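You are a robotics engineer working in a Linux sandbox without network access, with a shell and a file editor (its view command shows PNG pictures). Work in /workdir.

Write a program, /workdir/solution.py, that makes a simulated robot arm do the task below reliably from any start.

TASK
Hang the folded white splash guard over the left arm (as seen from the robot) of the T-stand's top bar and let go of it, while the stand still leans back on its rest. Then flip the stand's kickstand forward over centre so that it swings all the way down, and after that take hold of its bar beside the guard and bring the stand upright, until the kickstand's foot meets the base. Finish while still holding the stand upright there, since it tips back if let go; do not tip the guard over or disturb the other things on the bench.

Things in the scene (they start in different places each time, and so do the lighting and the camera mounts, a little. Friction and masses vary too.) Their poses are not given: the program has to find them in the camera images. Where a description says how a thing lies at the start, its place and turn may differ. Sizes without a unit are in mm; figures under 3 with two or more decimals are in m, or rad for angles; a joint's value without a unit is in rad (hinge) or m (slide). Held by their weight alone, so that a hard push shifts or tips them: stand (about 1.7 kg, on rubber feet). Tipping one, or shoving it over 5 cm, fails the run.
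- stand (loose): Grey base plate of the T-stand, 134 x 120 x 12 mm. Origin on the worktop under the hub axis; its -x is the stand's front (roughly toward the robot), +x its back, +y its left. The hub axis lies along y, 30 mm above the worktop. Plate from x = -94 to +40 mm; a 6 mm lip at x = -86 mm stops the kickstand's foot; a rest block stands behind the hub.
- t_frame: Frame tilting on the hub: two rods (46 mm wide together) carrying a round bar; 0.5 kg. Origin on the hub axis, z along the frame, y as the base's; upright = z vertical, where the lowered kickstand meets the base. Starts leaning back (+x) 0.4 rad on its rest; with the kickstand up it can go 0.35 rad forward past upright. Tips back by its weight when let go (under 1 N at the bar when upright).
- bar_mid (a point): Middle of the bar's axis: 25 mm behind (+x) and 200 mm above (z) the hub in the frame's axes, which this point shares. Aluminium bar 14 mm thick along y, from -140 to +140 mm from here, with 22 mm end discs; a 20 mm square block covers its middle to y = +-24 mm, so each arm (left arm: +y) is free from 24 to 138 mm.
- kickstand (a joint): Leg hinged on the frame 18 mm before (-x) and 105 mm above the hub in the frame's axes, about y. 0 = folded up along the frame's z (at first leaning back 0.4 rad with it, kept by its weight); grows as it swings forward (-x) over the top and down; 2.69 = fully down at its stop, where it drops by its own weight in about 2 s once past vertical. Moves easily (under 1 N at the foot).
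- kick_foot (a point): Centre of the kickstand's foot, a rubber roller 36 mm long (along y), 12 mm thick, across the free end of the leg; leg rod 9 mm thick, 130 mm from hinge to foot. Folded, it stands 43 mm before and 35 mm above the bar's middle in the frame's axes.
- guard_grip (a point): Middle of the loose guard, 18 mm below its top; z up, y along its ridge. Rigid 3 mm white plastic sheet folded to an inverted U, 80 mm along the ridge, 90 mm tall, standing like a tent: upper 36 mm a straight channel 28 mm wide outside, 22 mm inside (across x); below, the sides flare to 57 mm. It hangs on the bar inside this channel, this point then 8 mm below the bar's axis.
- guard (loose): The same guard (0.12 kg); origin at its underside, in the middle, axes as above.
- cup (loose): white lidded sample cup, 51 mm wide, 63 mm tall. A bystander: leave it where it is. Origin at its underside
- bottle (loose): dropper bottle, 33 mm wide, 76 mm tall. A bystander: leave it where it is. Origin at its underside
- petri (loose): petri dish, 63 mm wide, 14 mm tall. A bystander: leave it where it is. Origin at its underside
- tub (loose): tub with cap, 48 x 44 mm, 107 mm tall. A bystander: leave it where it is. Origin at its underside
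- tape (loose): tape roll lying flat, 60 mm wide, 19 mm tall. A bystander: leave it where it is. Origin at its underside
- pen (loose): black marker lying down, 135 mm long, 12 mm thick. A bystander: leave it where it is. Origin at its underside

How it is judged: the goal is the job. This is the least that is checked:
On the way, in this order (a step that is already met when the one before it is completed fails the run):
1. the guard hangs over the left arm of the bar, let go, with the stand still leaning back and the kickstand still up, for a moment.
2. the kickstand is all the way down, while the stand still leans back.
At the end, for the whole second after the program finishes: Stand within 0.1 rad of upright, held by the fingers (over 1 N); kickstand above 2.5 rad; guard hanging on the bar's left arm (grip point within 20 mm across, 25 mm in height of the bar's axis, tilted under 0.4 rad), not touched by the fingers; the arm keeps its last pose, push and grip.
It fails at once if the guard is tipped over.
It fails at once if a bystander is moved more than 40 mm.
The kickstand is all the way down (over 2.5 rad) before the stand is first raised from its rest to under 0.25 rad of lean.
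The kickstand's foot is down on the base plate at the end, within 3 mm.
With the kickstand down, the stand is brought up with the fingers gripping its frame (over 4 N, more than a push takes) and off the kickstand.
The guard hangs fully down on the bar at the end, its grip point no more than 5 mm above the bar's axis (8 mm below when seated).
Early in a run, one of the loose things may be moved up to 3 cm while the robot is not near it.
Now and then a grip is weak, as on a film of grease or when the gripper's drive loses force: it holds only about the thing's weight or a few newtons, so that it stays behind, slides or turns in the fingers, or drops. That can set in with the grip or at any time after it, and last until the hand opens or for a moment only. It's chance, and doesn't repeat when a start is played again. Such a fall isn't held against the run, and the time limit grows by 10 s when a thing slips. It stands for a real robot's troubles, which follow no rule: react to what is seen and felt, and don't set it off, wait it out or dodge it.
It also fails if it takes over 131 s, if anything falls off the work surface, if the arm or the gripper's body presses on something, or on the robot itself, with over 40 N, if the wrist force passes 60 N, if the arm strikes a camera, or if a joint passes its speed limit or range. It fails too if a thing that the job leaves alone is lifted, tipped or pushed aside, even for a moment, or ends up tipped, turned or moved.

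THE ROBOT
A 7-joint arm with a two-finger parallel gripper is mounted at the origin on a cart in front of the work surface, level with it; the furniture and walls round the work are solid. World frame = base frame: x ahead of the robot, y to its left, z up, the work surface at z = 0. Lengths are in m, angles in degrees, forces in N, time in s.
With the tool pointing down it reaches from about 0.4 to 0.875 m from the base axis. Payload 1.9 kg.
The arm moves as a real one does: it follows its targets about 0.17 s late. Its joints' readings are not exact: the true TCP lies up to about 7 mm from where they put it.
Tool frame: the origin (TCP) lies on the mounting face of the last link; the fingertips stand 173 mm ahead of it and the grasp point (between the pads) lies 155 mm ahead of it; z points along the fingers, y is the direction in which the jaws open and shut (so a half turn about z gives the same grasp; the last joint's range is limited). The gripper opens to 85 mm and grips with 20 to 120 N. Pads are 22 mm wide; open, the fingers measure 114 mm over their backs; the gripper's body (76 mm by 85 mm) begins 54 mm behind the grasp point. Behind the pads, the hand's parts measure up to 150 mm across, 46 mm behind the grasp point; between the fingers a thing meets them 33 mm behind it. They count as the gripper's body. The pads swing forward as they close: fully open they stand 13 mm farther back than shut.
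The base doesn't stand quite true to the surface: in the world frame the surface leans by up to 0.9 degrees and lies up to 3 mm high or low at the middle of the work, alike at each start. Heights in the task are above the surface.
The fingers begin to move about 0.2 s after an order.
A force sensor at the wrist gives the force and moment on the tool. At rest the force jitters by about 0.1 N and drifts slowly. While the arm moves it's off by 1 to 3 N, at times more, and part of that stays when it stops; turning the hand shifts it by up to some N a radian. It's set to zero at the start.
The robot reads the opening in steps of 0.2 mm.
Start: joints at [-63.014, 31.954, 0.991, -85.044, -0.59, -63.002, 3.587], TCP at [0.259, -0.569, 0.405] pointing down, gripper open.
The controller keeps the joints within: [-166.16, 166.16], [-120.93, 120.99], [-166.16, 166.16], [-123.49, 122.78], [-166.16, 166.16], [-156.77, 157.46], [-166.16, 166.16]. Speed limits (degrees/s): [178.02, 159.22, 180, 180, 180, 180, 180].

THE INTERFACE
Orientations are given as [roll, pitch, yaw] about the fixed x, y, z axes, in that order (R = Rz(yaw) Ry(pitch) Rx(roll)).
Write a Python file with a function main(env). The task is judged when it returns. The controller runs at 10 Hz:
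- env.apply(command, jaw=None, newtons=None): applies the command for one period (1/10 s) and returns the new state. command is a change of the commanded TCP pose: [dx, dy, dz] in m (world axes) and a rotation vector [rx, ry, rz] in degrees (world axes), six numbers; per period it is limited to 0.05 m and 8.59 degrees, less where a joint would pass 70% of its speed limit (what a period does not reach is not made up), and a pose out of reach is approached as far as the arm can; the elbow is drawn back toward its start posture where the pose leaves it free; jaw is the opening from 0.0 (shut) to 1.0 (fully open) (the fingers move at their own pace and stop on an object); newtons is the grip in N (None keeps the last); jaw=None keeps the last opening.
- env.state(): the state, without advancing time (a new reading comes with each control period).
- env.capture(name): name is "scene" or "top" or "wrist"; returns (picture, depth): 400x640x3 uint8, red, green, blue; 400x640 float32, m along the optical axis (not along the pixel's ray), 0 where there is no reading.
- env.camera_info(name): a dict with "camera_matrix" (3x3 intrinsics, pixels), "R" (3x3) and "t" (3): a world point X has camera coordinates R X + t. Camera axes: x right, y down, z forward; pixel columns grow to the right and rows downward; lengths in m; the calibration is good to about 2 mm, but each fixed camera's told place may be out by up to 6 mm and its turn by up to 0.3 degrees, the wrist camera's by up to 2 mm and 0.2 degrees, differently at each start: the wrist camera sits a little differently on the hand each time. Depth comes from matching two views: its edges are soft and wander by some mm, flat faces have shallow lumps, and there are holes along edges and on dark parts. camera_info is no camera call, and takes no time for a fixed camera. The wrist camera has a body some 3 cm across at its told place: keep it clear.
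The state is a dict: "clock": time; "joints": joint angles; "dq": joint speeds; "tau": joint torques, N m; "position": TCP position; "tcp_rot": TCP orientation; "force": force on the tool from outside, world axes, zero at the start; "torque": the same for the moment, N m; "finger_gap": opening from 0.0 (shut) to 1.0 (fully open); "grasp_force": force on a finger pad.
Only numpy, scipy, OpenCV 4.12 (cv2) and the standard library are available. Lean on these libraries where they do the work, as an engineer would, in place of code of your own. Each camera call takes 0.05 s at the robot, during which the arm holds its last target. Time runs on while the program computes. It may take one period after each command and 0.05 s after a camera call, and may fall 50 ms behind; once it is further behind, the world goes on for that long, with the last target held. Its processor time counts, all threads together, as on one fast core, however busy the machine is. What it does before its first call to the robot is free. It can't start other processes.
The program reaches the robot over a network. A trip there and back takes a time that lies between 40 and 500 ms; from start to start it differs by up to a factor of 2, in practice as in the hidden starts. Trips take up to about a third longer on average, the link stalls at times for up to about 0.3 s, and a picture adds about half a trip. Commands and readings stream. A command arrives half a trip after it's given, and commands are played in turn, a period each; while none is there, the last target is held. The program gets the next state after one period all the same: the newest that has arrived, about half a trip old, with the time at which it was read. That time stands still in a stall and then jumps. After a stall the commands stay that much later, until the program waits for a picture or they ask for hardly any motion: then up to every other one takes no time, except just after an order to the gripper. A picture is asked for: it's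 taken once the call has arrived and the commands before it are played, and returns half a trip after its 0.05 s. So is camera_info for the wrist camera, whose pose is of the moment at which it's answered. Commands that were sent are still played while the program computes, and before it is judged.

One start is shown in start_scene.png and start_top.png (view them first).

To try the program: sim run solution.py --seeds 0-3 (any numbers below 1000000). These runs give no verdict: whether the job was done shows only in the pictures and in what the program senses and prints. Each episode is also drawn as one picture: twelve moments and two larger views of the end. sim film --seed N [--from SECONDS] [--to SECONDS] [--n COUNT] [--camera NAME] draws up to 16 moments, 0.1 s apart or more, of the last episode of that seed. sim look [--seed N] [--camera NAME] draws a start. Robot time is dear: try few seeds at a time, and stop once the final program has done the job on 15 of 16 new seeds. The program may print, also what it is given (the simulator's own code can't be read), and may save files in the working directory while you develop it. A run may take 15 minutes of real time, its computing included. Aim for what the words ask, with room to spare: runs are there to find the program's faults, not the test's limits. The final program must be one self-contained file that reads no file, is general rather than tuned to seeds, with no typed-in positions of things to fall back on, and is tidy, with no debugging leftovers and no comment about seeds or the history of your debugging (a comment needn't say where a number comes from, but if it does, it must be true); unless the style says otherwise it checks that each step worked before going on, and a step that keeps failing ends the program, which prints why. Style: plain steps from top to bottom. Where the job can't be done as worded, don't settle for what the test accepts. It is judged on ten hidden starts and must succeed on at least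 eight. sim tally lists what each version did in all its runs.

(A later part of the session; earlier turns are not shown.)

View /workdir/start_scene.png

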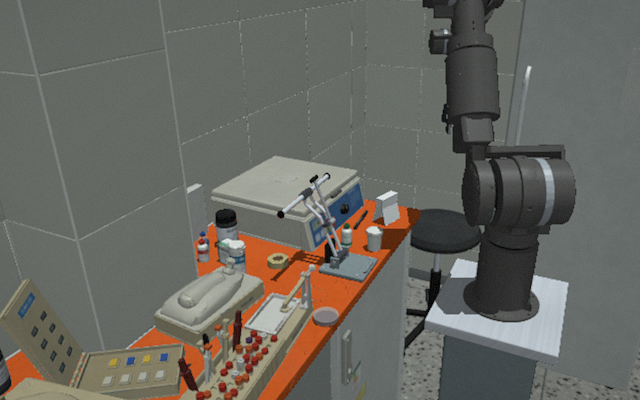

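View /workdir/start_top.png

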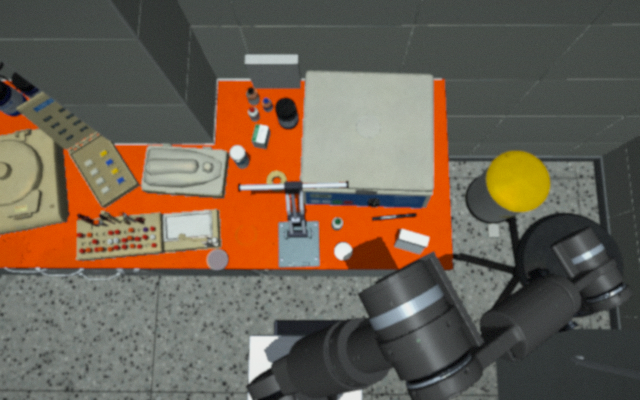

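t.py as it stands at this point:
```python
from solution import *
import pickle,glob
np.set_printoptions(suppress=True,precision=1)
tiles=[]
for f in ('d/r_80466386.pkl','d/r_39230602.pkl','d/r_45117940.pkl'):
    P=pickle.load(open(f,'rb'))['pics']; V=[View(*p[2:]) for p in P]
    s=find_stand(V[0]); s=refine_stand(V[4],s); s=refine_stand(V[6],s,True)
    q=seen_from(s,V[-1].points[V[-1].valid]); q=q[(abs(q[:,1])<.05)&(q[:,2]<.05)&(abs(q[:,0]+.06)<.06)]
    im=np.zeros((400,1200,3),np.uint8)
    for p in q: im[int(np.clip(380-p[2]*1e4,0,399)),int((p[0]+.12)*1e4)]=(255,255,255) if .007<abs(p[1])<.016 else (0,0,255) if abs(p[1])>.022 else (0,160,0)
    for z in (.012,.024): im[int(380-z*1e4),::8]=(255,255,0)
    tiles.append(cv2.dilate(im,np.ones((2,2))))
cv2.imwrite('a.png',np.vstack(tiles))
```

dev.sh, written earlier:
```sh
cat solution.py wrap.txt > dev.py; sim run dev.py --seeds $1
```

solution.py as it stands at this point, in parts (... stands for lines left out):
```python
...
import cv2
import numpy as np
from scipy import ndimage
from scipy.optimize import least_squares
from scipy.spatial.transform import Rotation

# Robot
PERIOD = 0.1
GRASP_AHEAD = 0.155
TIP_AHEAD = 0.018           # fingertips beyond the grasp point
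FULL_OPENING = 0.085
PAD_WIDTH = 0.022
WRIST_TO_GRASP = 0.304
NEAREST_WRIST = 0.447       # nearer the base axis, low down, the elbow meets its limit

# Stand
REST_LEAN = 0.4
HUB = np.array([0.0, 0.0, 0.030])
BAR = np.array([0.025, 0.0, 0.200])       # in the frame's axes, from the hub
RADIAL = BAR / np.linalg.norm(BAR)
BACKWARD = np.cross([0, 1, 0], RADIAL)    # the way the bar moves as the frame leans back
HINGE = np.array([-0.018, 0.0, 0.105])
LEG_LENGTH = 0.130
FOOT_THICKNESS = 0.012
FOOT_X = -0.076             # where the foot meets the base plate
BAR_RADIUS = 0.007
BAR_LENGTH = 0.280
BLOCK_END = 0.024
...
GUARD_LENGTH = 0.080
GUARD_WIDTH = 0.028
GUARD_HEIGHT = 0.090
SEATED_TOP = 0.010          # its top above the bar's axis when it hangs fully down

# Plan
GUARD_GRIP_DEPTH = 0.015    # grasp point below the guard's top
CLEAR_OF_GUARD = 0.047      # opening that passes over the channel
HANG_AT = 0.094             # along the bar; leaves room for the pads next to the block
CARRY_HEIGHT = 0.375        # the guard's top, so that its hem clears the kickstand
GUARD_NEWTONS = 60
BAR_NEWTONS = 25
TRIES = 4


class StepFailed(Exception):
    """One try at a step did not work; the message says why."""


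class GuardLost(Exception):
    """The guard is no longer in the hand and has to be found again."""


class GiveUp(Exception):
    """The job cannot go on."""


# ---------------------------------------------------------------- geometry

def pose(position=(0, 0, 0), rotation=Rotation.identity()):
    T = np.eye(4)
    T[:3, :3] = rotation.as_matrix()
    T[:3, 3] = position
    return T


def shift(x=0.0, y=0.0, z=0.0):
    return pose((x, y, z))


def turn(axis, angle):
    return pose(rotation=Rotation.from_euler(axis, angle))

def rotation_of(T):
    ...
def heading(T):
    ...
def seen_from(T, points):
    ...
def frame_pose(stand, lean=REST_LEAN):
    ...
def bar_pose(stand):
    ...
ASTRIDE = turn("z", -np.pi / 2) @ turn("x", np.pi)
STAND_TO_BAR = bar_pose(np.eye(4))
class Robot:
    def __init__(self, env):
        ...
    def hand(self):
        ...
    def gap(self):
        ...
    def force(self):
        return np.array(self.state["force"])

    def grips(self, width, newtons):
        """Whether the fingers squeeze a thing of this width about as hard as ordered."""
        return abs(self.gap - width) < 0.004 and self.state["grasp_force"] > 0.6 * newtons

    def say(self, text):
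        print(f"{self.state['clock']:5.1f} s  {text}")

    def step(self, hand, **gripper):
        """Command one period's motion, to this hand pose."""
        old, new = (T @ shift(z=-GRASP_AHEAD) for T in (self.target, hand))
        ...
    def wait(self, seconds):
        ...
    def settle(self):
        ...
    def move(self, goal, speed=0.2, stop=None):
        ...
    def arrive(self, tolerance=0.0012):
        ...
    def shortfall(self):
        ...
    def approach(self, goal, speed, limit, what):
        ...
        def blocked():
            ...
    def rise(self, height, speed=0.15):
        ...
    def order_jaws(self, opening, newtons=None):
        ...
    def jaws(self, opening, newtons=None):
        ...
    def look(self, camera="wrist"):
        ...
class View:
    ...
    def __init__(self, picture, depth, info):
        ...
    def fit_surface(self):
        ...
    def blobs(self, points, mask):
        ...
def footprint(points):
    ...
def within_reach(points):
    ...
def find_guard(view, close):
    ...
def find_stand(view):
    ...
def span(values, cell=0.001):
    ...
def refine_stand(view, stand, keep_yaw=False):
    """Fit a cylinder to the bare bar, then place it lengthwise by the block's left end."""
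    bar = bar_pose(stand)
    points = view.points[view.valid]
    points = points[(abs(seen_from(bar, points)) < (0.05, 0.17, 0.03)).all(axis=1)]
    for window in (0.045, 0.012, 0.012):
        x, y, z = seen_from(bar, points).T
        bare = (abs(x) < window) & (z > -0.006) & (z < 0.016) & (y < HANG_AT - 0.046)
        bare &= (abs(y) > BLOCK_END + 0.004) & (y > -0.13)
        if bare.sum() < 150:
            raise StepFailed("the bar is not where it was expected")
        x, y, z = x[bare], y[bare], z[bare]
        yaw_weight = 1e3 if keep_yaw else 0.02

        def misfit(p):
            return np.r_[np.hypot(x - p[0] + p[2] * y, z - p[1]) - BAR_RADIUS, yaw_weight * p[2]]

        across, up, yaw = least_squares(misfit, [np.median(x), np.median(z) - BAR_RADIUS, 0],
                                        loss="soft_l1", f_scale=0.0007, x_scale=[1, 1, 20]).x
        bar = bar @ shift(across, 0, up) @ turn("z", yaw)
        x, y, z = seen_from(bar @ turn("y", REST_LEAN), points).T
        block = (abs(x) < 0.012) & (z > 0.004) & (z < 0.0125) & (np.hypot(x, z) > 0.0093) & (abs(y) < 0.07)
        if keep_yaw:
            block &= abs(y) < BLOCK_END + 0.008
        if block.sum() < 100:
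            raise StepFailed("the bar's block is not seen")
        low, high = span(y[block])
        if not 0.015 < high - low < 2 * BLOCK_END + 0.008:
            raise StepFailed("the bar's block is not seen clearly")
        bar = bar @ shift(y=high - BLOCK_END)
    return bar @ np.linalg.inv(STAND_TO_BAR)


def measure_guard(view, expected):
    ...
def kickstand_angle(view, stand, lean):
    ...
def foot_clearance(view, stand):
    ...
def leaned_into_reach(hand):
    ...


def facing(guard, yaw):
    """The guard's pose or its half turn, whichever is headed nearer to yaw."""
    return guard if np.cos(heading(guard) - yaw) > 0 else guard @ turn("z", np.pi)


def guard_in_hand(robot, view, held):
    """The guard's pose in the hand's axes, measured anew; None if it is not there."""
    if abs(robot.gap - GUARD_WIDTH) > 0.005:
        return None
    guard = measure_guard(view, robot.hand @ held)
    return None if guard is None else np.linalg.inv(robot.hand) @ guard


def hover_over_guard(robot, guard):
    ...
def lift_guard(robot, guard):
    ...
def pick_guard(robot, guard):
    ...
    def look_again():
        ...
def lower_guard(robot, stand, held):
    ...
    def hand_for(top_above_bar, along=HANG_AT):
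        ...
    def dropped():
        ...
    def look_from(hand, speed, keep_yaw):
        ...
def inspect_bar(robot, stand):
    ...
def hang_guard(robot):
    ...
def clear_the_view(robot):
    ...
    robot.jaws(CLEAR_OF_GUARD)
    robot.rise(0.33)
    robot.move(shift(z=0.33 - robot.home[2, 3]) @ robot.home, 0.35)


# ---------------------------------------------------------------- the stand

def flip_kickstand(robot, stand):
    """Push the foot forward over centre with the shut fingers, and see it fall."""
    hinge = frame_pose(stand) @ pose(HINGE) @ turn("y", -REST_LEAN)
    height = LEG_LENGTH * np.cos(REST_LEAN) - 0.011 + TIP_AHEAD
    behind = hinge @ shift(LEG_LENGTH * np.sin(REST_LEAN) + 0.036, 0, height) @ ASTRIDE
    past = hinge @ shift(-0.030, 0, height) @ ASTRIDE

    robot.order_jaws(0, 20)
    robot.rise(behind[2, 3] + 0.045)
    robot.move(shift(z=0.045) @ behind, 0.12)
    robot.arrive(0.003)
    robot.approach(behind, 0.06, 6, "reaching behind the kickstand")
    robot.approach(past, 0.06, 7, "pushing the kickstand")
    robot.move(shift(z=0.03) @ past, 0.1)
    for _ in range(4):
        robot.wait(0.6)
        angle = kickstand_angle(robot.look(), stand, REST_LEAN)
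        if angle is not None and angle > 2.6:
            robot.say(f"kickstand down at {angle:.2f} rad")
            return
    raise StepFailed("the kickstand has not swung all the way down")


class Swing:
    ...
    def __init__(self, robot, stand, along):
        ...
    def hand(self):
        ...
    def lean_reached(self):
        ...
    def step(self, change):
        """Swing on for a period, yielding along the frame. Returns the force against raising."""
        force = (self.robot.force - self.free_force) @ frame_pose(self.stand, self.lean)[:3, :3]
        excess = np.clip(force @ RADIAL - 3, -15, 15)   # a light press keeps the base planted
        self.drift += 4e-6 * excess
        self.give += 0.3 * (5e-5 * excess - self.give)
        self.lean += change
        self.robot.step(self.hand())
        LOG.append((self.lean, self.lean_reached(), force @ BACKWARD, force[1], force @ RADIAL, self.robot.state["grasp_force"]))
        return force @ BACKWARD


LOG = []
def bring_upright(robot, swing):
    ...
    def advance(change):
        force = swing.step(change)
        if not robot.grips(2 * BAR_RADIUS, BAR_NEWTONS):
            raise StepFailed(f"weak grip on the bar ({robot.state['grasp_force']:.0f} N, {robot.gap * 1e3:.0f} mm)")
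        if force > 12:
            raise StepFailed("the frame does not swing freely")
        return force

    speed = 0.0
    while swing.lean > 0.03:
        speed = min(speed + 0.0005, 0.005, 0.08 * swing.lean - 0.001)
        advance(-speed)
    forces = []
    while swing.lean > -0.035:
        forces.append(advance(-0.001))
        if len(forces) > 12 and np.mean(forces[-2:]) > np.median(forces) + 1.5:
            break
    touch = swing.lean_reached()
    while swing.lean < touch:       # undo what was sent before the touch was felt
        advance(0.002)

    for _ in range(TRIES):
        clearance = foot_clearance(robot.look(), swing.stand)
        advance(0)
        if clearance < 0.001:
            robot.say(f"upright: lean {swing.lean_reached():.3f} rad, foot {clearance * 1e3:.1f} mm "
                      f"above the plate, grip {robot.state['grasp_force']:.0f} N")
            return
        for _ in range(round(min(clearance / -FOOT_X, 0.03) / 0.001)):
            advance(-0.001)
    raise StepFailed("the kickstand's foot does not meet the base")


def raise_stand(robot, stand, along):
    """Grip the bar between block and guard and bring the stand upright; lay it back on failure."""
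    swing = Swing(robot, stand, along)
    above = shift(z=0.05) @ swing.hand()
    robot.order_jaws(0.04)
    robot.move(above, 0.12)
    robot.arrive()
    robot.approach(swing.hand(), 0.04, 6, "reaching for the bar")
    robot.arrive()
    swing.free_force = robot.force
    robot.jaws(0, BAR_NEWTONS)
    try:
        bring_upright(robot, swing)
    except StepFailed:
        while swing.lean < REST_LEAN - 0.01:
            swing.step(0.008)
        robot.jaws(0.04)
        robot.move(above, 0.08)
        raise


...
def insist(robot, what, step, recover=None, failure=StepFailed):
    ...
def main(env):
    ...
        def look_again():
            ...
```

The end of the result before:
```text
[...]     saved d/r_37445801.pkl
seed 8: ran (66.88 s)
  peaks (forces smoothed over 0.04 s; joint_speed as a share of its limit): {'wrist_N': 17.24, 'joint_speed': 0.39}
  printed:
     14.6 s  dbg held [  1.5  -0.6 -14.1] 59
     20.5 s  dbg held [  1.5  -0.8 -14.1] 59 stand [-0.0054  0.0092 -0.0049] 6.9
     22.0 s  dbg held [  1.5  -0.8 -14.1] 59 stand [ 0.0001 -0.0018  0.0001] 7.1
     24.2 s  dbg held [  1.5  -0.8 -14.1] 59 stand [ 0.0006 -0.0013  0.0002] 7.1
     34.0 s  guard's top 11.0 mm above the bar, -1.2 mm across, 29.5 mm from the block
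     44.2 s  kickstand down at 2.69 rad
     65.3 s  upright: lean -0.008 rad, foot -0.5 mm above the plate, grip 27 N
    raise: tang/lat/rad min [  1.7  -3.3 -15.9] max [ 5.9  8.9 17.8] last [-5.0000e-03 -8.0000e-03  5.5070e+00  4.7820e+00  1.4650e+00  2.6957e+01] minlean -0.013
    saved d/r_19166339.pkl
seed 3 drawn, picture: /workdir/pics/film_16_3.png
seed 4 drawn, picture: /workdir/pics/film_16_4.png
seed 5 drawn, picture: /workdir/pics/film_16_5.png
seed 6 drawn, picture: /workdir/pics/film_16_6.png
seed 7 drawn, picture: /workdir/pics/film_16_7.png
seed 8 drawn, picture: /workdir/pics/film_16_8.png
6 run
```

```bash
cd /workdir; cat > t.py <<'E'
from solution import *
import pickle,glob,sys
np.set_printoptions(suppress=True,precision=1)
tiles=[]
for f in sys.argv[1:]:
    r=pickle.load(open(f'd/r_{f}.pkl','rb'));p=r['pics'][-1];st=r['log'][-1][2];v=View(*p[2:])
    H=pose(st['position'],Rotation.from_euler('xyz',st['tcp_rot'],degrees=True))@shift(z=.155)
    q=seen_from(H,v.points[v.valid]);b=v.brightness[v.valid]
    g=q[(abs(q[:,1])<.004)&(q[:,2]<-.0055)&(q[:,2]>-.012)&(q[:,0]<0)&(q[:,0]>-.04)]
    k=q[(abs(q[:,1])<.006)&(q[:,2]<-.0058)&(q[:,2]>-.012)&(q[:,0]>0)&(q[:,0]<.05)]
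    fg=q[(abs(q[:,1])>.010)&(abs(q[:,1])<.014)&(abs(q[:,2]+.003)<.012)&(abs(q[:,0]-.007)<.008)&(b<110)]
    fg=fg[fg[:,2]<-.012] if (fg[:,2]<-.012).sum()>20 else fg
    print(f,'guard end',round(span(g[:,0])[1]*1e3,1),'block',round(span(k[:,0])[0]*1e3,1),'finger side',np.median(fg[:,0]).round(4)*1e3,len(fg))
    L=r['raise'];im=np.zeros((300,900,3),np.uint8)
    for y in range(-15,20,5): im[150-y*8]=60 if y else 140
    for c,col in((2,(0,255,0)),(3,(255,100,0)),(4,(0,0,255))): cv2.polylines(im,[np.c_[np.arange(len(L))*5,150-L[:,c]*8].astype(np.int32)],False,col)
    cv2.polylines(im,[np.c_[np.arange(len(L))*5,150-L[:,1]*350].astype(np.int32)],False,(255,255,255))
    tiles.append(np.hstack([im,cv2.resize(p[2][200:400,200:420,::-1],(330,300))]))
cv2.imwrite('a.png',np.vstack(tiles))
E
python3 t.py 88382982 35696781 50324152 54681374 37445801 19166339
```

View /workdir/a.png

```text
88382982 guard end -14.2 block 16.6 finger side 10.6 85
35696781 guard end -14.4 block 16.5 finger side 11.2 89
50324152 guard end -14.4 block 16.3 finger side 12.200000000000001 82
54681374 guard end -13.0 block 17.3 finger side 10.6 80
37445801 guard end -17.0 block 14.7 finger side 10.5 80
19166339 guard end -13.0 block 15.1 finger side 10.3 94
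```

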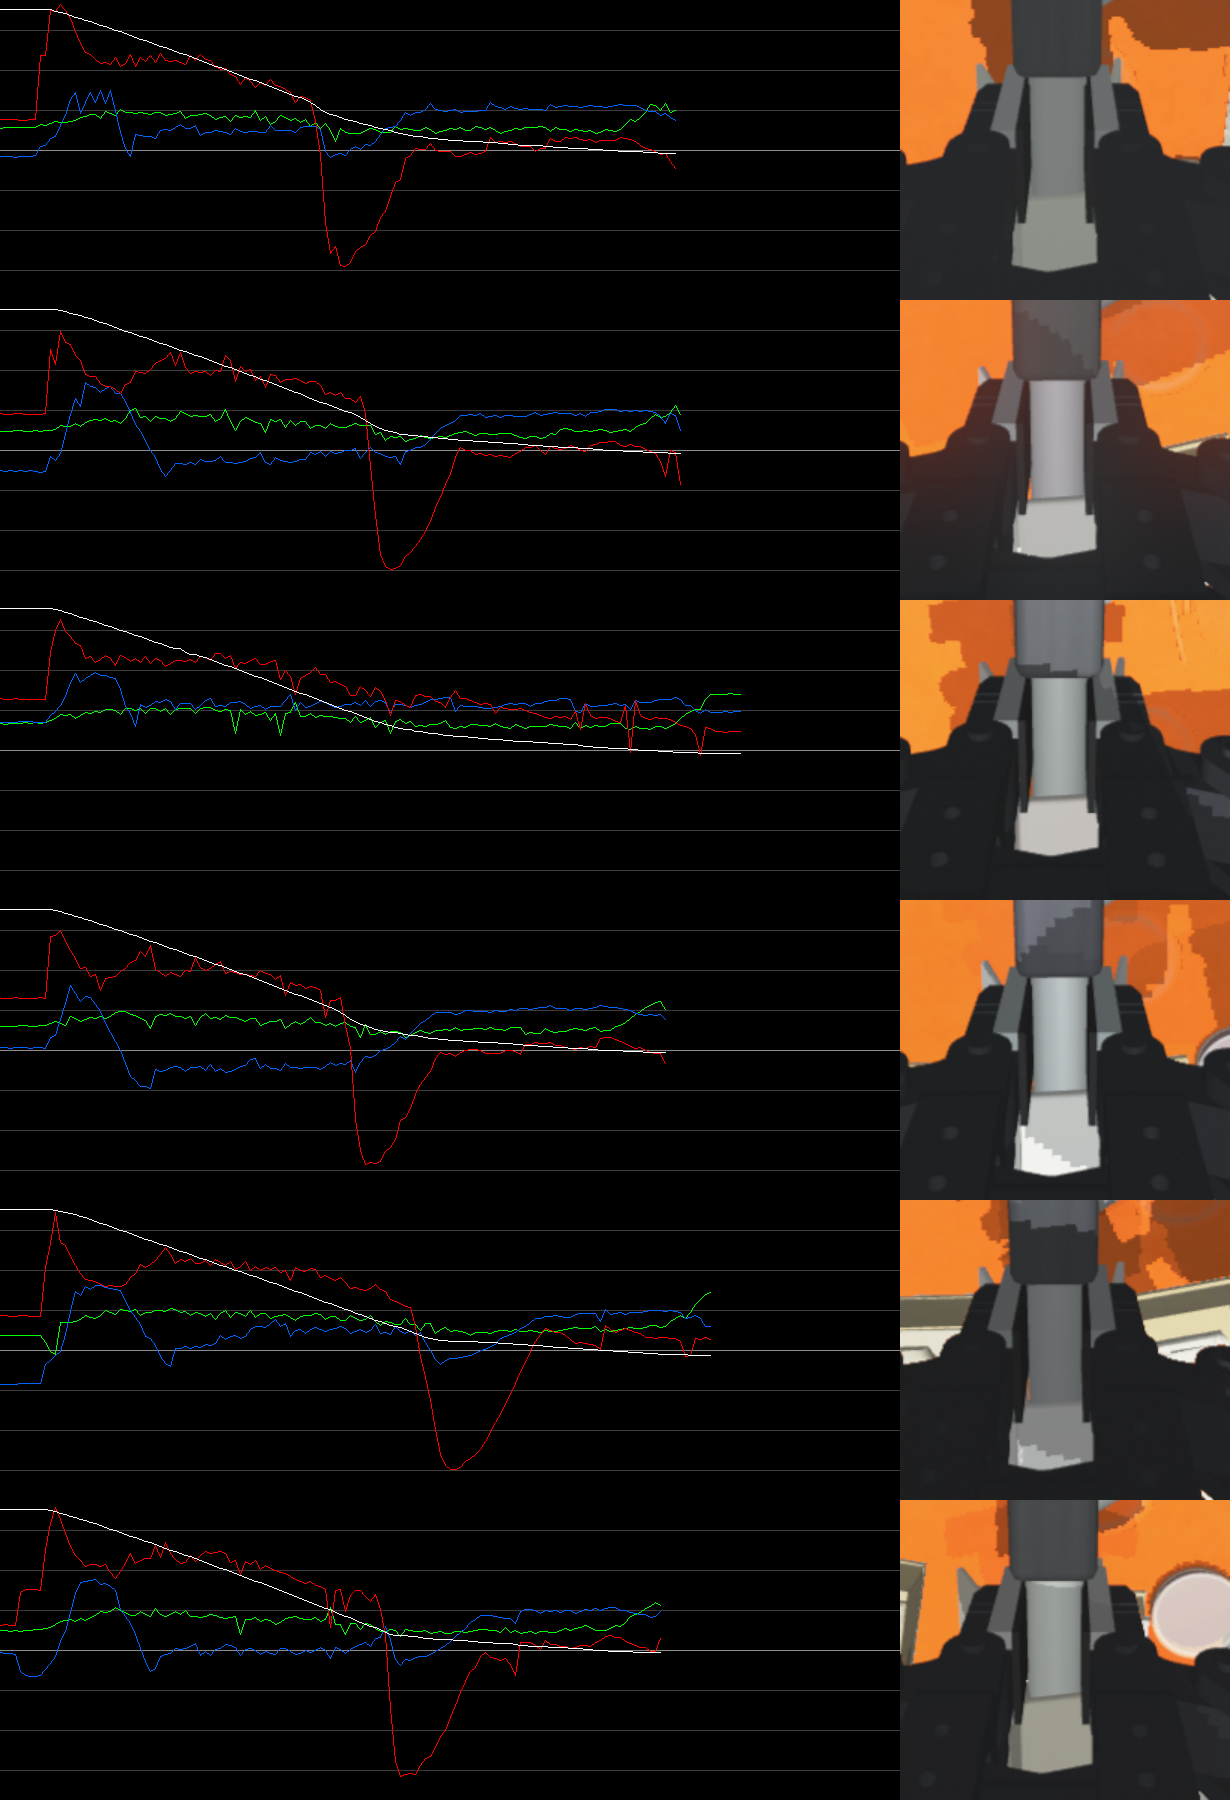

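```bash
cd /workdir; python3 -c "
import pickle,numpy as np
np.set_printoptions(suppress=True,linewidth=200)
r=pickle.load(open('d/r_88382982.pkl','rb'));L=r['log'];i=max(i for i,l in enumerate(L) if l[1].get('newtons')==25)
for c,k,st in L[i+4:i+110:2]: print(round(st['clock'],1),(c[:3]*1e3).round(2),(st['position']*1e3).round(1),st['tcp_rot'].round(2),st['joints'].round(2),st['force'].round(1),st['torque'].round(2),round(st['finger_gap']*85,1))"
```

```text
50.6 [0. 0. 0.] [533.5  91.3 366.4] [179.62  -0.05 -87.6 ] [  15.56   27.26   -3.2  -100.3     1.86  -52.87   99.18] [ 0.2 -0.1 -0.4] [ 0.01  0.   -0.01] 35.3
51.1 [0. 0. 0.] [534.   91.3 366.4] [179.78  -0.03 -87.61] [  15.56   27.26   -3.2  -100.29    1.86  -52.72   99.19] [ 4.1 -1.1  1.7] [-0.18 -0.73 -0.03] 12.7
51.3 [-0.08 -0.    0.06] [534.   91.3 366.4] [179.78  -0.03 -87.61] [  15.56   27.26   -3.2  -100.29    1.86  -52.72   99.19] [ 4.1 -1.   1.6] [-0.18 -0.73 -0.02] 12.7
51.5 [-0.26 -0.01  0.16] [534.   91.3 366.4] [179.78  -0.03 -87.61] [  15.56   27.26   -3.2  -100.29    1.86  -52.72   99.19] [ 4.1 -1.1  1.6] [-0.18 -0.74 -0.03] 12.7
51.7 [-0.43 -0.02  0.26] [534.   91.3 366.4] [179.78  -0.03 -87.61] [  15.56   27.26   -3.2  -100.29    1.86  -52.72   99.19] [ 4.1 -1.1  1.5] [-0.18 -0.72 -0.03] 12.7
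51.9 [-0.61 -0.03  0.35] [534.   91.3 366.4] [179.78  -0.03 -87.63] [  15.56   27.26   -3.2  -100.29    1.86  -52.72   99.21] [ 4.1 -1.   1.6] [-0.18 -0.72 -0.  ] 12.7
52.1 [-0.71 -0.03  0.58] [533.9  91.3 366.4] [179.77  -0.03 -87.63] [  15.56   27.26   -3.2  -100.31    1.86  -52.71   99.21] [8.2 0.4 8.6] [ 0.08 -1.47 -0.02] 12.7
52.3 [-0.79 -0.03  0.66] [533.7  91.3 366.4] [179.77  -0.03 -87.65] [  15.56   27.24   -3.2  -100.34    1.86  -52.7    99.23] [11.1  1.7 13.2] [ 0.3  -2.   -0.01] 12.7
52.5 [-0.83 -0.03  0.6 ] [532.4  91.  367.2] [179.78  -0.01 -87.66] [  15.56   27.06   -3.2  -100.5     1.86  -52.7    99.24] [10.8  4.4 13.5] [ 0.82 -2.05 -0.01] 12.7
52.7 [-0.86 -0.04  0.53] [530.9  90.7 368.1] [179.8    0.01 -87.69] [  15.56   26.85   -3.19 -100.69    1.87  -52.7    99.27] [ 9.5  7.2 11.2] [ 1.31 -1.85 -0.  ] 12.7
52.9 [-0.9  -0.04  0.47] [529.4  90.3 368.9] [179.8    0.02 -87.7 ] [  15.56   26.66   -3.19 -100.88    1.87  -52.7    99.27] [8.8 5.9 8.7] [ 1.13 -1.71 -0.03] 12.7
53.1 [-0.9  -0.04  0.45] [527.7  89.9 369.8] [179.75   0.02 -87.74] [  15.56   26.45   -3.19 -101.07    1.87  -52.77   99.31] [8.5 5.8 7.9] [ 1.05 -1.74 -0.05] 12.7
53.3 [-0.91 -0.04  0.44] [526.   89.4 370.7] [179.73   0.03 -87.77] [  15.56   26.23   -3.19 -101.29    1.87  -52.8    99.34] [8.6 5.7 7.4] [ 1.01 -1.8  -0.06] 12.7
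53.5 [-0.91 -0.04  0.45] [524.3  89.  371.5] [179.72   0.04 -87.81] [  15.56   26.01   -3.19 -101.5     1.86  -52.8    99.37] [8.3 4.8 8.4] [ 0.93 -1.8  -0.06] 12.7
53.7 [-0.91 -0.04  0.44] [522.6  89.2 372.4] [179.73   0.04 -87.74] [  15.63   25.8    -3.2  -101.71    1.86  -52.8    99.37] [8.5 0.1 7.5] [ 0.11 -1.87 -0.07] 12.7
53.9 [-0.9  -0.04  0.46] [520.8  89.1 373.4] [179.71   0.03 -87.75] [  15.71   25.58   -3.25 -101.9     1.86  -52.85   99.4 ] [8.1 1.8 7.4] [ 0.42 -1.86 -0.06] 12.7
54.1 [-0.91 -0.04  0.44] [518.9  89.  374.3] [179.72   0.01 -87.74] [  15.81   25.36   -3.31 -102.12    1.86  -52.85   99.43] [8.2 1.6 8. ] [ 0.37 -1.84 -0.06] 12.7
54.3 [-0.92 -0.04  0.44] [517.2  89.  375.2] [179.73   0.   -87.71] [  15.9    25.14   -3.37 -102.32    1.86  -52.85   99.43] [8.3 1.4 8. ] [ 0.4  -1.79 -0.07] 12.7
54.5 [-0.92 -0.04  0.43] [515.3  88.9 376.1] [179.71  -0.01 -87.7 ] [  16.     24.93   -3.43 -102.53    1.86  -52.89   99.46] [7.9 2.5 8.4] [ 0.47 -1.79 -0.06] 12.7
54.7 [-0.93 -0.04  0.4 ] [513.5  88.9 377. ] [179.72  -0.03 -87.69] [  16.1    24.71   -3.49 -102.73    1.86  -52.89   99.48] [8.  2.7 8.4] [ 0.51 -1.74 -0.06] 12.7
54.9 [-0.94 -0.04  0.39] [511.7  88.9 377.9] [179.73  -0.04 -87.66] [  16.19   24.5    -3.55 -102.94    1.86  -52.89   99.49] [7.2 2.6 8.2] [ 0.55 -1.7  -0.06] 12.7
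55.1 [-0.93 -0.04  0.4 ] [509.8  88.8 378.7] [179.71  -0.06 -87.65] [  16.3    24.28   -3.62 -103.15    1.86  -52.92   99.52] [7.6 3.  8.7] [ 0.62 -1.7  -0.07] 12.7
55.3 [-0.94 -0.04  0.39] [507.8  88.7 379.5] [179.68  -0.02 -87.71] [  16.39   24.07   -3.7  -103.37    1.94  -52.94   99.55] [7.8 2.1 8.8] [ 0.46 -1.63 -0.06] 12.7
55.5 [-0.95 -0.04  0.37] [505.8  88.6 380.2] [179.65  -0.03 -87.69] [  16.49   23.86   -3.77 -103.59    1.96  -52.96   99.55] [6.7 2.3 8.3] [ 0.47 -1.54 -0.08] 12.7
55.7 [-0.96 -0.04  0.34] [503.9  88.6 380.9] [179.64  -0.03 -87.7 ] [  16.59   23.65   -3.84 -103.81    1.98  -52.96   99.58] [6.9 2.  8. ] [ 0.45 -1.56 -0.08] 12.7
55.9 [-0.96 -0.04  0.33] [501.9  88.5 381.6] [179.61  -0.03 -87.71] [  16.7    23.44   -3.91 -104.03    2.    -52.98   99.61] [6.6 2.5 7.1] [ 0.45 -1.47 -0.08] 12.7
56.1 [-0.97 -0.04  0.31] [499.9  88.4 382.3] [179.58  -0.03 -87.71] [  16.8    23.24   -3.98 -104.26    2.02  -52.99   99.63] [6.4 2.  7. ] [ 0.45 -1.36 -0.09] 12.7
56.3 [-0.97 -0.04  0.31] [498.   88.4 382.9] [179.56  -0.04 -87.7 ] [  16.91   23.04   -4.05 -104.48    2.04  -52.99   99.64] [6.7 2.2 5.7] [ 0.45 -1.32 -0.08] 12.7
56.5 [-0.97 -0.04  0.31] [495.9  88.3 383.6] [179.55  -0.04 -87.7 ] [  17.02   22.82   -4.12 -104.71    2.06  -52.99   99.67] [5.9 2.  6.3] [ 0.48 -1.37 -0.09] 12.7
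56.7 [-0.97 -0.04  0.31] [493.9  88.2 384.1] [179.52  -0.04 -87.71] [  17.13   22.62   -4.2  -104.95    2.08  -52.99   99.7 ] [5.4 2.2 6.5] [ 0.48 -1.28 -0.08] 12.7
56.9 [-0.98 -0.04  0.28] [491.9  88.2 384.7] [179.49  -0.05 -87.72] [  17.24   22.42   -4.27 -105.17    2.1   -52.99   99.73] [5.5 2.2 5.9] [ 0.5  -1.21 -0.09] 12.7
57.1 [-0.98 -0.04  0.27] [489.8  88.1 385.3] [179.46  -0.05 -87.7 ] [  17.36   22.2    -4.35 -105.42    2.13  -52.99   99.74] [5.  2.  4.5] [ 0.45 -1.11 -0.08] 12.7
57.3 [-0.98 -0.04  0.26] [487.8  88.  385.8] [179.44  -0.05 -87.69] [  17.48   22.     -4.43 -105.64    2.14  -52.99   99.76] [4.9 2.7 5.1] [ 0.51 -1.19 -0.08] 12.7
57.5 [-0.99 -0.04  0.24] [485.5  87.9 386.4] [179.41  -0.06 -87.72] [  17.64   21.78   -4.55 -105.9     2.19  -52.99   99.79] [3.8 2.7 2.4] [ 0.48 -1.01 -0.09] 12.7
57.7 [-1.01 -0.04  0.12] [481.6  88.  387.8] [179.34  -0.11 -87.72] [  18.03   21.42   -4.89 -106.26    2.26  -53.08   99.82] [ 0.9 -0.6 -9.8] [ 0.11 -0.32 -0.07] 12.7
57.9 [-1.04 -0.04 -0.01] [479.2  88.2 388.9] [179.36  -0.14 -87.66] [  18.29   21.15   -5.06 -106.51    2.26  -53.09   99.85] [ -1.8  -1.  -12.3] [ 0.   -0.01 -0.03] 12.7
58.1 [-1.02 -0.04  0.07] [477.5  88.5 390.2] [179.44  -0.14 -87.62] [  18.46   20.91   -5.16 -106.67    2.26  -53.09   99.88] [ -1.1  -1.1 -15. ] [-0.04 -0.05 -0.03] 12.7
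58.3 [-0.97 -0.04  0.09] [475.3  88.6 390.6] [179.41  -0.08 -87.67] [  18.59   20.7    -5.25 -106.9     2.36  -53.09   99.91] [ -0.7   0.  -13.2] [ 0.06 -0.11 -0.03] 12.7
58.5 [-0.82 -0.03  0.08] [473.6  88.5 390.9] [179.58  -0.07 -87.66] [  18.72   20.51   -5.34 -107.18    2.36  -52.85   99.94] [ -0.    0.2 -12.3] [ 0.13 -0.2  -0.03] 12.7
58.7 [-0.69 -0.03  0.08] [471.8  88.4 391.1] [179.65  -0.07 -87.65] [  18.85   20.32   -5.42 -107.43    2.36  -52.71   99.97] [  0.4   0.7 -10.8] [ 0.24 -0.33 -0.04] 12.7
58.9 [-0.58 -0.02  0.1 ] [470.2  88.4 391.4] [179.68  -0.07 -87.61] [  18.96   20.16   -5.49 -107.63    2.36  -52.64   99.98] [ 0.5  2.3 -8.2] [ 0.44 -0.36 -0.05] 12.7
59.1 [-0.49 -0.02  0.1 ] [468.8  88.4 391.6] [179.71  -0.08 -87.61] [  19.07   20.02   -5.56 -107.82    2.37  -52.57  100.01] [ 1.9  2.6 -4.7] [ 0.58 -0.53 -0.04] 12.7
59.3 [-0.41 -0.02  0.09] [467.5  88.5 391.7] [179.7   -0.02 -87.65] [  19.15   19.91   -5.62 -107.97    2.46  -52.54  100.  ] [ 2.   4.3 -1.8] [ 0.81 -0.53 -0.03] 12.7
59.5 [-0.34 -0.01  0.1 ] [466.4  88.4 391.9] [179.68  -0.03 -87.66] [  19.23   19.81   -5.68 -108.09    2.46  -52.54  100.03] [ 2.1  4.4 -0.5] [ 0.91 -0.65 -0.03] 12.7
59.7 [-0.29 -0.01  0.07] [465.5  88.3 392.1] [179.67  -0.05 -87.64] [  19.3    19.73   -5.74 -108.19    2.46  -52.53  100.03] [ 2.3  4.7 -0.6] [ 0.88 -0.69 -0.03] 12.7
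59.9 [-0.2  -0.01  0.05] [464.8  88.2 392.3] [179.69  -0.05 -87.63] [  19.36   19.65   -5.79 -108.28    2.46  -52.5   100.03] [ 1.7  4.7 -0.6] [ 0.89 -0.59 -0.03] 12.7
60.1 [-0.2  -0.01  0.02] [464.1  88.2 392.4] [179.68  -0.07 -87.63] [  19.42   19.59   -5.84 -108.35    2.46  -52.5   100.03] [ 2.   4.4 -0.8] [ 0.89 -0.62 -0.03] 12.7
60.3 [-0.2  -0.01  0.02] [463.7  88.1 392.5] [179.67  -0.08 -87.62] [  19.46   19.56   -5.87 -108.4     2.46  -52.5   100.03] [ 2.   4.7 -1.5] [ 0.89 -0.64 -0.02] 12.7
60.5 [-0.2  -0.01  0.01] [463.3  88.1 392.6] [179.67  -0.09 -87.62] [  19.5    19.52   -5.91 -108.44    2.46  -52.5   100.03] [ 1.9  4.4 -1.2] [ 0.9  -0.67 -0.03] 12.7
60.7 [-0.2  -0.01  0.02] [462.9  88.  392.7] [179.66  -0.1  -87.61] [  19.54   19.49   -5.95 -108.48    2.46  -52.5   100.03] [ 2.4  4.5 -1.3] [ 0.92 -0.71 -0.03] 12.7
60.9 [-0.2  -0.01  0.02] [462.6  88.  392.7] [179.7  -0.1 -87.6] [  19.58   19.46   -5.98 -108.53    2.46  -52.45  100.03] [ 2.1  4.6 -0.9] [ 0.91 -0.71 -0.03] 12.7
61.1 [-0.2  -0.01  0.05] [462.2  88.  392.8] [179.71  -0.1  -87.59] [  19.62   19.42   -6.01 -108.57    2.46  -52.44  100.03] [2.1 5.1 0.3] [ 0.97 -0.6  -0.03] 12.7
61.3 [-0.2  -0.01  0.03] [461.8  88.  392.9] [179.7   -0.11 -87.58] [  19.66   19.39   -6.04 -108.62    2.46  -52.44  100.03] [1.9 4.7 0.3] [ 0.99 -0.63 -0.03] 12.7
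```

```bash
cd /workdir; python3 - <<'E'
s=open('solution.py').read()
s=s.replace('''class GuardLost(Exception):
    """The guard is no longer in the hand and has to be found again."""


''','')
s=s.replace('''    """The job cannot go on."""

''','''    """The job cannot go on."""


def insist(robot, what, step, *arguments):
    """Run step(robot, *arguments) until it works, a few times at most."""
    for _ in range(TRIES):
        try:
            return step(robot, *arguments)
        except StepFailed as why:
            robot.say(f"{what}: {why}")
    raise GiveUp(f"{what} failed {TRIES} times")

''')
s=s.replace("HANG_AT = 0.094 ","HANG_AT = 0.095 ").replace("CARRY_HEIGHT = 0.375 ","CARRY_HEIGHT = 0.39  ")
s=s.replace("GUARD_NEWTONS =","TRAVEL_HEIGHT = 0.33        # the empty hand, so that it clears the stand\nGUARD_NEWTONS =",1)
s=s.replace("PAD_WIDTH = 0.022\n","PAD_WIDTH = 0.022\nMOST_NEWTONS = 120\n")
s=s.replace("(y < HANG_AT - 0.046)","(y < HANG_AT - GUARD_LENGTH / 2 - 0.007)")
a=s.index("def guard_in_hand(");b=s.index("def flip_kickstand(")
s=s[:a]+'''def locate_from_above(robot):
    """The stand's and the guard's rough poses, with the arm out of the top camera's way."""
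    if np.linalg.norm(robot.target[:2, 3] - robot.home[:2, 3]) > 0.05:
        robot.rise(TRAVEL_HEIGHT)
        robot.move(shift(z=TRAVEL_HEIGHT - robot.home[2, 3]) @ robot.home, 0.35)
    view = robot.look("top")
    return find_stand(view), find_guard(view, close=False)


def look_at_guard(robot, guard, height):
    """Look at the standing guard from this far above it. Returns its exact pose."""
    robot.order_jaws(FULL_OPENING)
    robot.move(leaned_into_reach(guard @ shift(z=height) @ ASTRIDE), 0.15)
    return facing(find_guard(robot.look(), close=True), heading(guard))


def guard_in_hand(robot, view, held):
    """The guard's pose in the hand's axes, measured anew; None if it is not there."""
    if abs(robot.gap - GUARD_WIDTH) > 0.005:
        return None
    guard = measure_guard(view, robot.hand @ held)
    return None if guard is None else np.linalg.inv(robot.hand) @ guard


def lift_guard(robot, guard):
    """Grip the guard by its channel and lift it a little. Returns its pose in the hand."""
    grip = leaned_into_reach(guard @ shift(z=-GUARD_GRIP_DEPTH) @ ASTRIDE)
    above = shift(z=0.045) @ grip
    robot.order_jaws(CLEAR_OF_GUARD)
    robot.move(above, 0.06)
    robot.arrive(0.002)
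    robot.approach(grip, 0.05, 6, "reaching for the guard")
    robot.jaws(0, GUARD_NEWTONS)
    trouble = f"poor grip on the guard ({robot.describe_grip()})"
    if robot.grips(GUARD_WIDTH, GUARD_NEWTONS):
        robot.move(shift(z=0.015) @ grip, 0.04)
        held = guard_in_hand(robot, robot.look(), np.linalg.inv(grip) @ guard)
        slid = held is None or held[2, 3] + GUARD_GRIP_DEPTH > 0.004
        if not slid and robot.grips(GUARD_WIDTH, GUARD_NEWTONS):
            return held
        trouble = f"the guard did not come up firmly ({robot.describe_grip()})"
        if held is not None:    # set it back down, however far it has slid
            robot.move(shift(z=guard[2, 3] + 0.001 - (robot.hand @ held)[2, 3]) @ robot.target, 0.04)
    robot.jaws(CLEAR_OF_GUARD)
    robot.rise(above[2, 3], 0.08)
    raise StepFailed(trouble)


def pick_guard(robot, guard):
    """Look once more from close above, in case the guard was moved, and lift it."""
    return lift_guard(robot, look_at_guard(robot, guard, 0.045))


def lower_guard(robot, stand, held):
    """Carry the guard over the left arm and lower it onto the bar. Returns the stand's pose.

    Guard and bar are measured again at each halt. Ends early if the guard has dropped.
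    """
    def hand_for(top_above_bar, along=HANG_AT):
        return bar_pose(stand) @ shift(y=along, z=top_above_bar) @ np.linalg.inv(held)

    def dropped():
        return robot.gap < GUARD_WIDTH - 0.005

    high = CARRY_HEIGHT - STAND_TO_BAR[2, 3]
    halts = [(high, 0.05, 0.25), (high, 0.05, 0.1), (GUARD_HEIGHT + 0.025, HANG_AT, 0.1)]
    robot.rise(CARRY_HEIGHT - GUARD_GRIP_DEPTH, 0.2)
    for height, along, speed in halts:
        robot.move(hand_for(height, along), speed, dropped)
        view = robot.look()
        held = guard_in_hand(robot, view, held)
        if held is None:
            robot.say("the guard has slipped out of the fingers")
            return stand
        if not robot.grips(GUARD_WIDTH, GUARD_NEWTONS):
            robot.say(f"the grip has weakened ({robot.describe_grip()}); squeezing harder")
            robot.order_jaws(0, MOST_NEWTONS)
        stand = refine_stand(view, stand, keep_yaw=height < high)

    robot.move(hand_for(0.06), 0.06)
    robot.approach(hand_for(0.028), 0.03, 6, "bringing the guard's channel over the bar")
    held = guard_in_hand(robot, robot.look(), held)
    if held is not None:
        robot.approach(hand_for(SEATED_TOP + 0.002), 0.015, 6, "seating the guard")
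    return stand


def inspect_bar(robot, stand):
    """Look at the left arm. Returns the stand's pose and that of the guard on it, or None."""
    viewpoint = bar_pose(stand) @ shift(y=0.07, z=0.085) @ ASTRIDE
    robot.order_jaws(FULL_OPENING)
    robot.move(viewpoint, 0.12)
    view = robot.look()
    stand = refine_stand(view, stand, keep_yaw=True)
    return stand, measure_guard(view, bar_pose(stand) @ shift(y=HANG_AT, z=SEATED_TOP))


def room_beside(stand, guard):
    """The length of bare bar between the block and the hanging guard."""
    return seen_from(bar_pose(stand), guard[:3, 3])[1] - GUARD_LENGTH / 2 - BLOCK_END


def hang_guard(robot):
    """Fetch the guard, hang it, let go and see that it is seated. Returns the stand's pose."""
    stand, guard = locate_from_above(robot)
    bearing = np.arctan2(guard[1, 3], guard[0, 3])
    guard = facing(guard, bearing + 0.5)    # keeps the wrist camera away from the stand
    robot.rise(TRAVEL_HEIGHT)
    robot.move(guard @ shift(z=TRAVEL_HEIGHT - GUARD_HEIGHT) @ ASTRIDE, 0.25)
    guard = look_at_guard(robot, guard, 0.12)
    held = insist(robot, "picking up the guard", pick_guard, guard)

    for _ in range(TRIES):
        stand = insist(robot, "lowering the guard", lower_guard, stand, held)
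        robot.jaws(CLEAR_OF_GUARD)
        robot.rise(bar_pose(stand)[2, 3] + 0.04, 0.06)
        stand, guard = insist(robot, "looking at the bar", inspect_bar, stand)
        if guard is None:
            raise StepFailed("the guard is not on the bar")
        across, _, up = seen_from(bar_pose(stand), guard[:3, 3])
        room = room_beside(stand, guard)
        robot.say(f"guard's top {up * 1e3:.1f} mm above the bar's axis, {across * 1e3:.1f} mm across, "
                  f"{room * 1e3:.1f} mm from the block")
        if abs(across) < 0.008 and up < SEATED_TOP + 0.004 and room > PAD_WIDTH + 0.005:
            return stand
        held = insist(robot, "taking the guard up again", lift_guard, guard)
    raise GiveUp("the guard does not sit right on the bar")


# ---------------------------------------------------------------- the stand

'''+s[b:]
s=s.replace('''    def say(self''','''    def describe_grip(self):
        return f"{self.state['grasp_force']:.0f} N at {self.gap * 1e3:.0f} mm"

    def say(self''')
s=s.replace('''        LOG.append((self.lean, self.lean_reached(), force @ BACKWARD, force[1], force @ RADIAL, self.robot.state["grasp_force"]))\n''','').replace("LOG = []\n\n\n","")
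s=s.replace('''f"weak grip on the bar ({robot.state['grasp_force']:.0f} N, {robot.gap * 1e3:.0f} mm)"''','''f"poor grip on the bar ({robot.describe_grip()})"''')
s=s.replace('''grip {robot.state['grasp_force']:.0f} N")''','''grip {robot.describe_grip()}")''')
a=s.index("def raise_stand(")
s=s[:a]+'''def raise_stand(robot, stand):
    """Grip the bar between block and guard and bring the stand upright; lay it back on failure."""
    stand, guard = inspect_bar(robot, stand)
    if guard is None:
        raise StepFailed("the guard is not seen on the bar")
    swing = Swing(robot, stand, BLOCK_END + room_beside(stand, guard) / 2 - 0.001)
    above = shift(z=0.05) @ swing.hand()
    robot.order_jaws(0.04)
    robot.move(above, 0.08)
    robot.arrive()
    robot.approach(swing.hand(), 0.04, 6, "reaching for the bar")
    robot.arrive()
    swing.free_force = robot.force
    robot.jaws(0, BAR_NEWTONS)
    try:
        bring_upright(robot, swing)
    except StepFailed:
        while swing.lean < REST_LEAN - 0.012:
            swing.step(0.008)
        robot.jaws(0.04)
        robot.move(above, 0.08)
        raise


# ---------------------------------------------------------------- the job

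def main(env):
    robot = Robot(env)
    try:
        stand = insist(robot, "hanging the guard", hang_guard)
        insist(robot, "flipping the kickstand", flip_kickstand, stand)
        insist(robot, "raising the stand", raise_stand, stand)
    except GiveUp as why:
        robot.say(f"stopped: {why}")
'''
open('solution.py','w').write(s)
open('wrap.txt','w').write('''
_main = main
def main(env):
    import pickle, time, traceback, os
    rec={'pics':[],'log':[]}
    FAULT=FAULT_MODE
    F={'t':None,'n':0,'done':False,'mode':None}
    class Rec:
        def state(s): return env.state()
        def apply(s,c,**k):
            if F['mode'] is None: F['mode']=FAULT
            last=rec['log'][-1][2] if rec['log'] else None
            if k.get('jaw') is not None:
                F['grip']=k.get('newtons') if k['jaw']==0 else None; F['n']=0; F['weak']=False
            F['n']+=1
            g=F.get('grip')
            if 'stay' in FAULT and k.get('newtons')==60 and not F.get('stay'):
                F['stay']=1; k=dict(k,jaw=.0305/.085); F['lie']=True
            elif k.get('jaw') is not None: F['lie']=False
            for name,cond in (('droplow',lambda:g==60 and last['position'][2]>.262),('dropbar',lambda:g==60 and F['n']>90 and last['position'][2]<.45 and last['position'][1]>0),('dropmid',lambda:g==60 and last['position'][2]>.5 and last['position'][1]>-.1)):
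                if name in FAULT and last and not F.get(name) and cond():
                    F[name]=1; F['close']=6; k=dict(k,jaw=.034/.085); print('INJECT',name,last['clock'])
            if F.get('close'):
                F['close']-=1
                if not F['close'] and g==60: k=dict(k,jaw=0.)
            if 'weakbar' in FAULT and g==25 and F['n']==55 and not F.get('wb'): F['wb']=1; F['weak']=True; print('INJECT weakbar')
            st=env.apply(c,**k); rec['log'].append((c,k,st))
            if F.get('weak'): st=dict(st,grasp_force=3.)
            if F.get('lie'): st=dict(st,grasp_force=59.)
            return st
        def capture(s,n):
            r=env.capture(n); rec['pics'].append([n,rec['log'][-1][2],*r]); return r
        def camera_info(s,n):
            i=env.camera_info(n)
            if rec['pics'] and len(rec['pics'][-1])==4: rec['pics'][-1].append(i)
            return i
    try: _main(Rec())
    except Exception: print(traceback.format_exc())
    f='d/r_%d.pkl'%(time.time_ns()%10**8); print('saved',f); pickle.dump(rec,open(f,'wb'))
''')
open('dev.sh','w').write('(cat solution.py; echo "FAULT_MODE=\'$2\'"; cat wrap.txt) > dev.py; sim run dev.py --seeds $1\n')
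E
sh dev.sh 9 stay,weakbar;  sh dev.sh 10 droplow; sh dev.sh 11 dropbar; sh dev.sh 12 dropmid
```

```text
seed 9: ran (103.07 s)
  peaks (forces smoothed over 0.04 s; joint_speed as a share of its limit): {'wrist_N': 34.02, 'joint_speed': 0.21}
  printed:
     17.6 s  picking up the guard: the guard did not come up firmly (59 N at 30 mm)
     48.1 s  guard's top 10.6 mm above the bar's axis, -1.3 mm across, 31.0 mm from the block
     58.6 s  kickstand down at 2.70 rad
    INJECT weakbar
     77.8 s  raising the stand: poor grip on the bar (3 N at 13 mm)
    101.5 s  upright: lean -0.010 rad, foot -0.7 mm above the plate, grip 26 N at 13 mm
    saved d/r_52180746.pkl
seed 9 drawn, picture: /workdir/pics/film_17_9.png
1 run
seed 10: ran (34.35 s)
  peaks (forces smoothed over 0.04 s; joint_speed as a share of its limit): {'wrist_N': 12.32, 'joint_speed': 0.33}
  printed:
    INJECT droplow 16.1917
     18.9 s  the guard has slipped out of the fingers
     26.1 s  hanging the guard: the guard is not on the bar
     30.7 s  hanging the guard: the guard is not seen standing on the worktop
     31.7 s  hanging the guard: the guard is not seen standing on the worktop
     32.7 s  hanging the guard: the guard is not seen standing on the worktop
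     32.7 s  stopped: hanging the guard failed 4 times
    saved d/r_63160801.pkl
seed 10 drawn, picture: /workdir/pics/film_18_10.png
1 run
seed 11: ran (79.08 s)
  peaks (forces smoothed over 0.04 s; joint_speed as a share of its limit): {'wrist_N': 18.83, 'joint_speed': 0.24}
  printed:
     15.3 s  picking up the guard: poor grip on the guard (10 N at 28 mm)
    INJECT dropbar 34.475
     36.7 s  lowering the guard: met resistance while bringing the guard's channel over the bar
     39.0 s  the guard has slipped out of the fingers
     42.7 s  guard's top 13.1 mm above the bar's axis, 0.5 mm across, 43.0 mm from the block
     53.1 s  kickstand down at 2.69 rad
     77.5 s  upright: lean -0.011 rad, foot -0.8 mm above the plate, grip 26 N at 13 mm
    saved d/r_5530547.pkl
seed 11 drawn, picture: /workdir/pics/film_19_11.png
1 run
seed 12: ran (33.47 s)
  peaks (forces smoothed over 0.04 s; joint_speed as a share of its limit): {'wrist_N': 10.74, 'joint_speed': 0.39}
  printed:
      0.8 s  hanging the guard: the guard is not seen standing on the worktop
    INJECT dropmid 19.8917
     22.2 s  the guard has slipped out of the fingers
     25.9 s  hanging the guard: the guard is not on the bar
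     30.9 s  hanging the guard: the guard is not seen standing on the worktop
     31.9 s  hanging the guard: the guard is not seen standing on the worktop
     31.9 s  stopped: hanging the guard failed 4 times
    saved d/r_65130673.pkl
seed 12 drawn, picture: /workdir/pics/film_20_12.png
1 run
```

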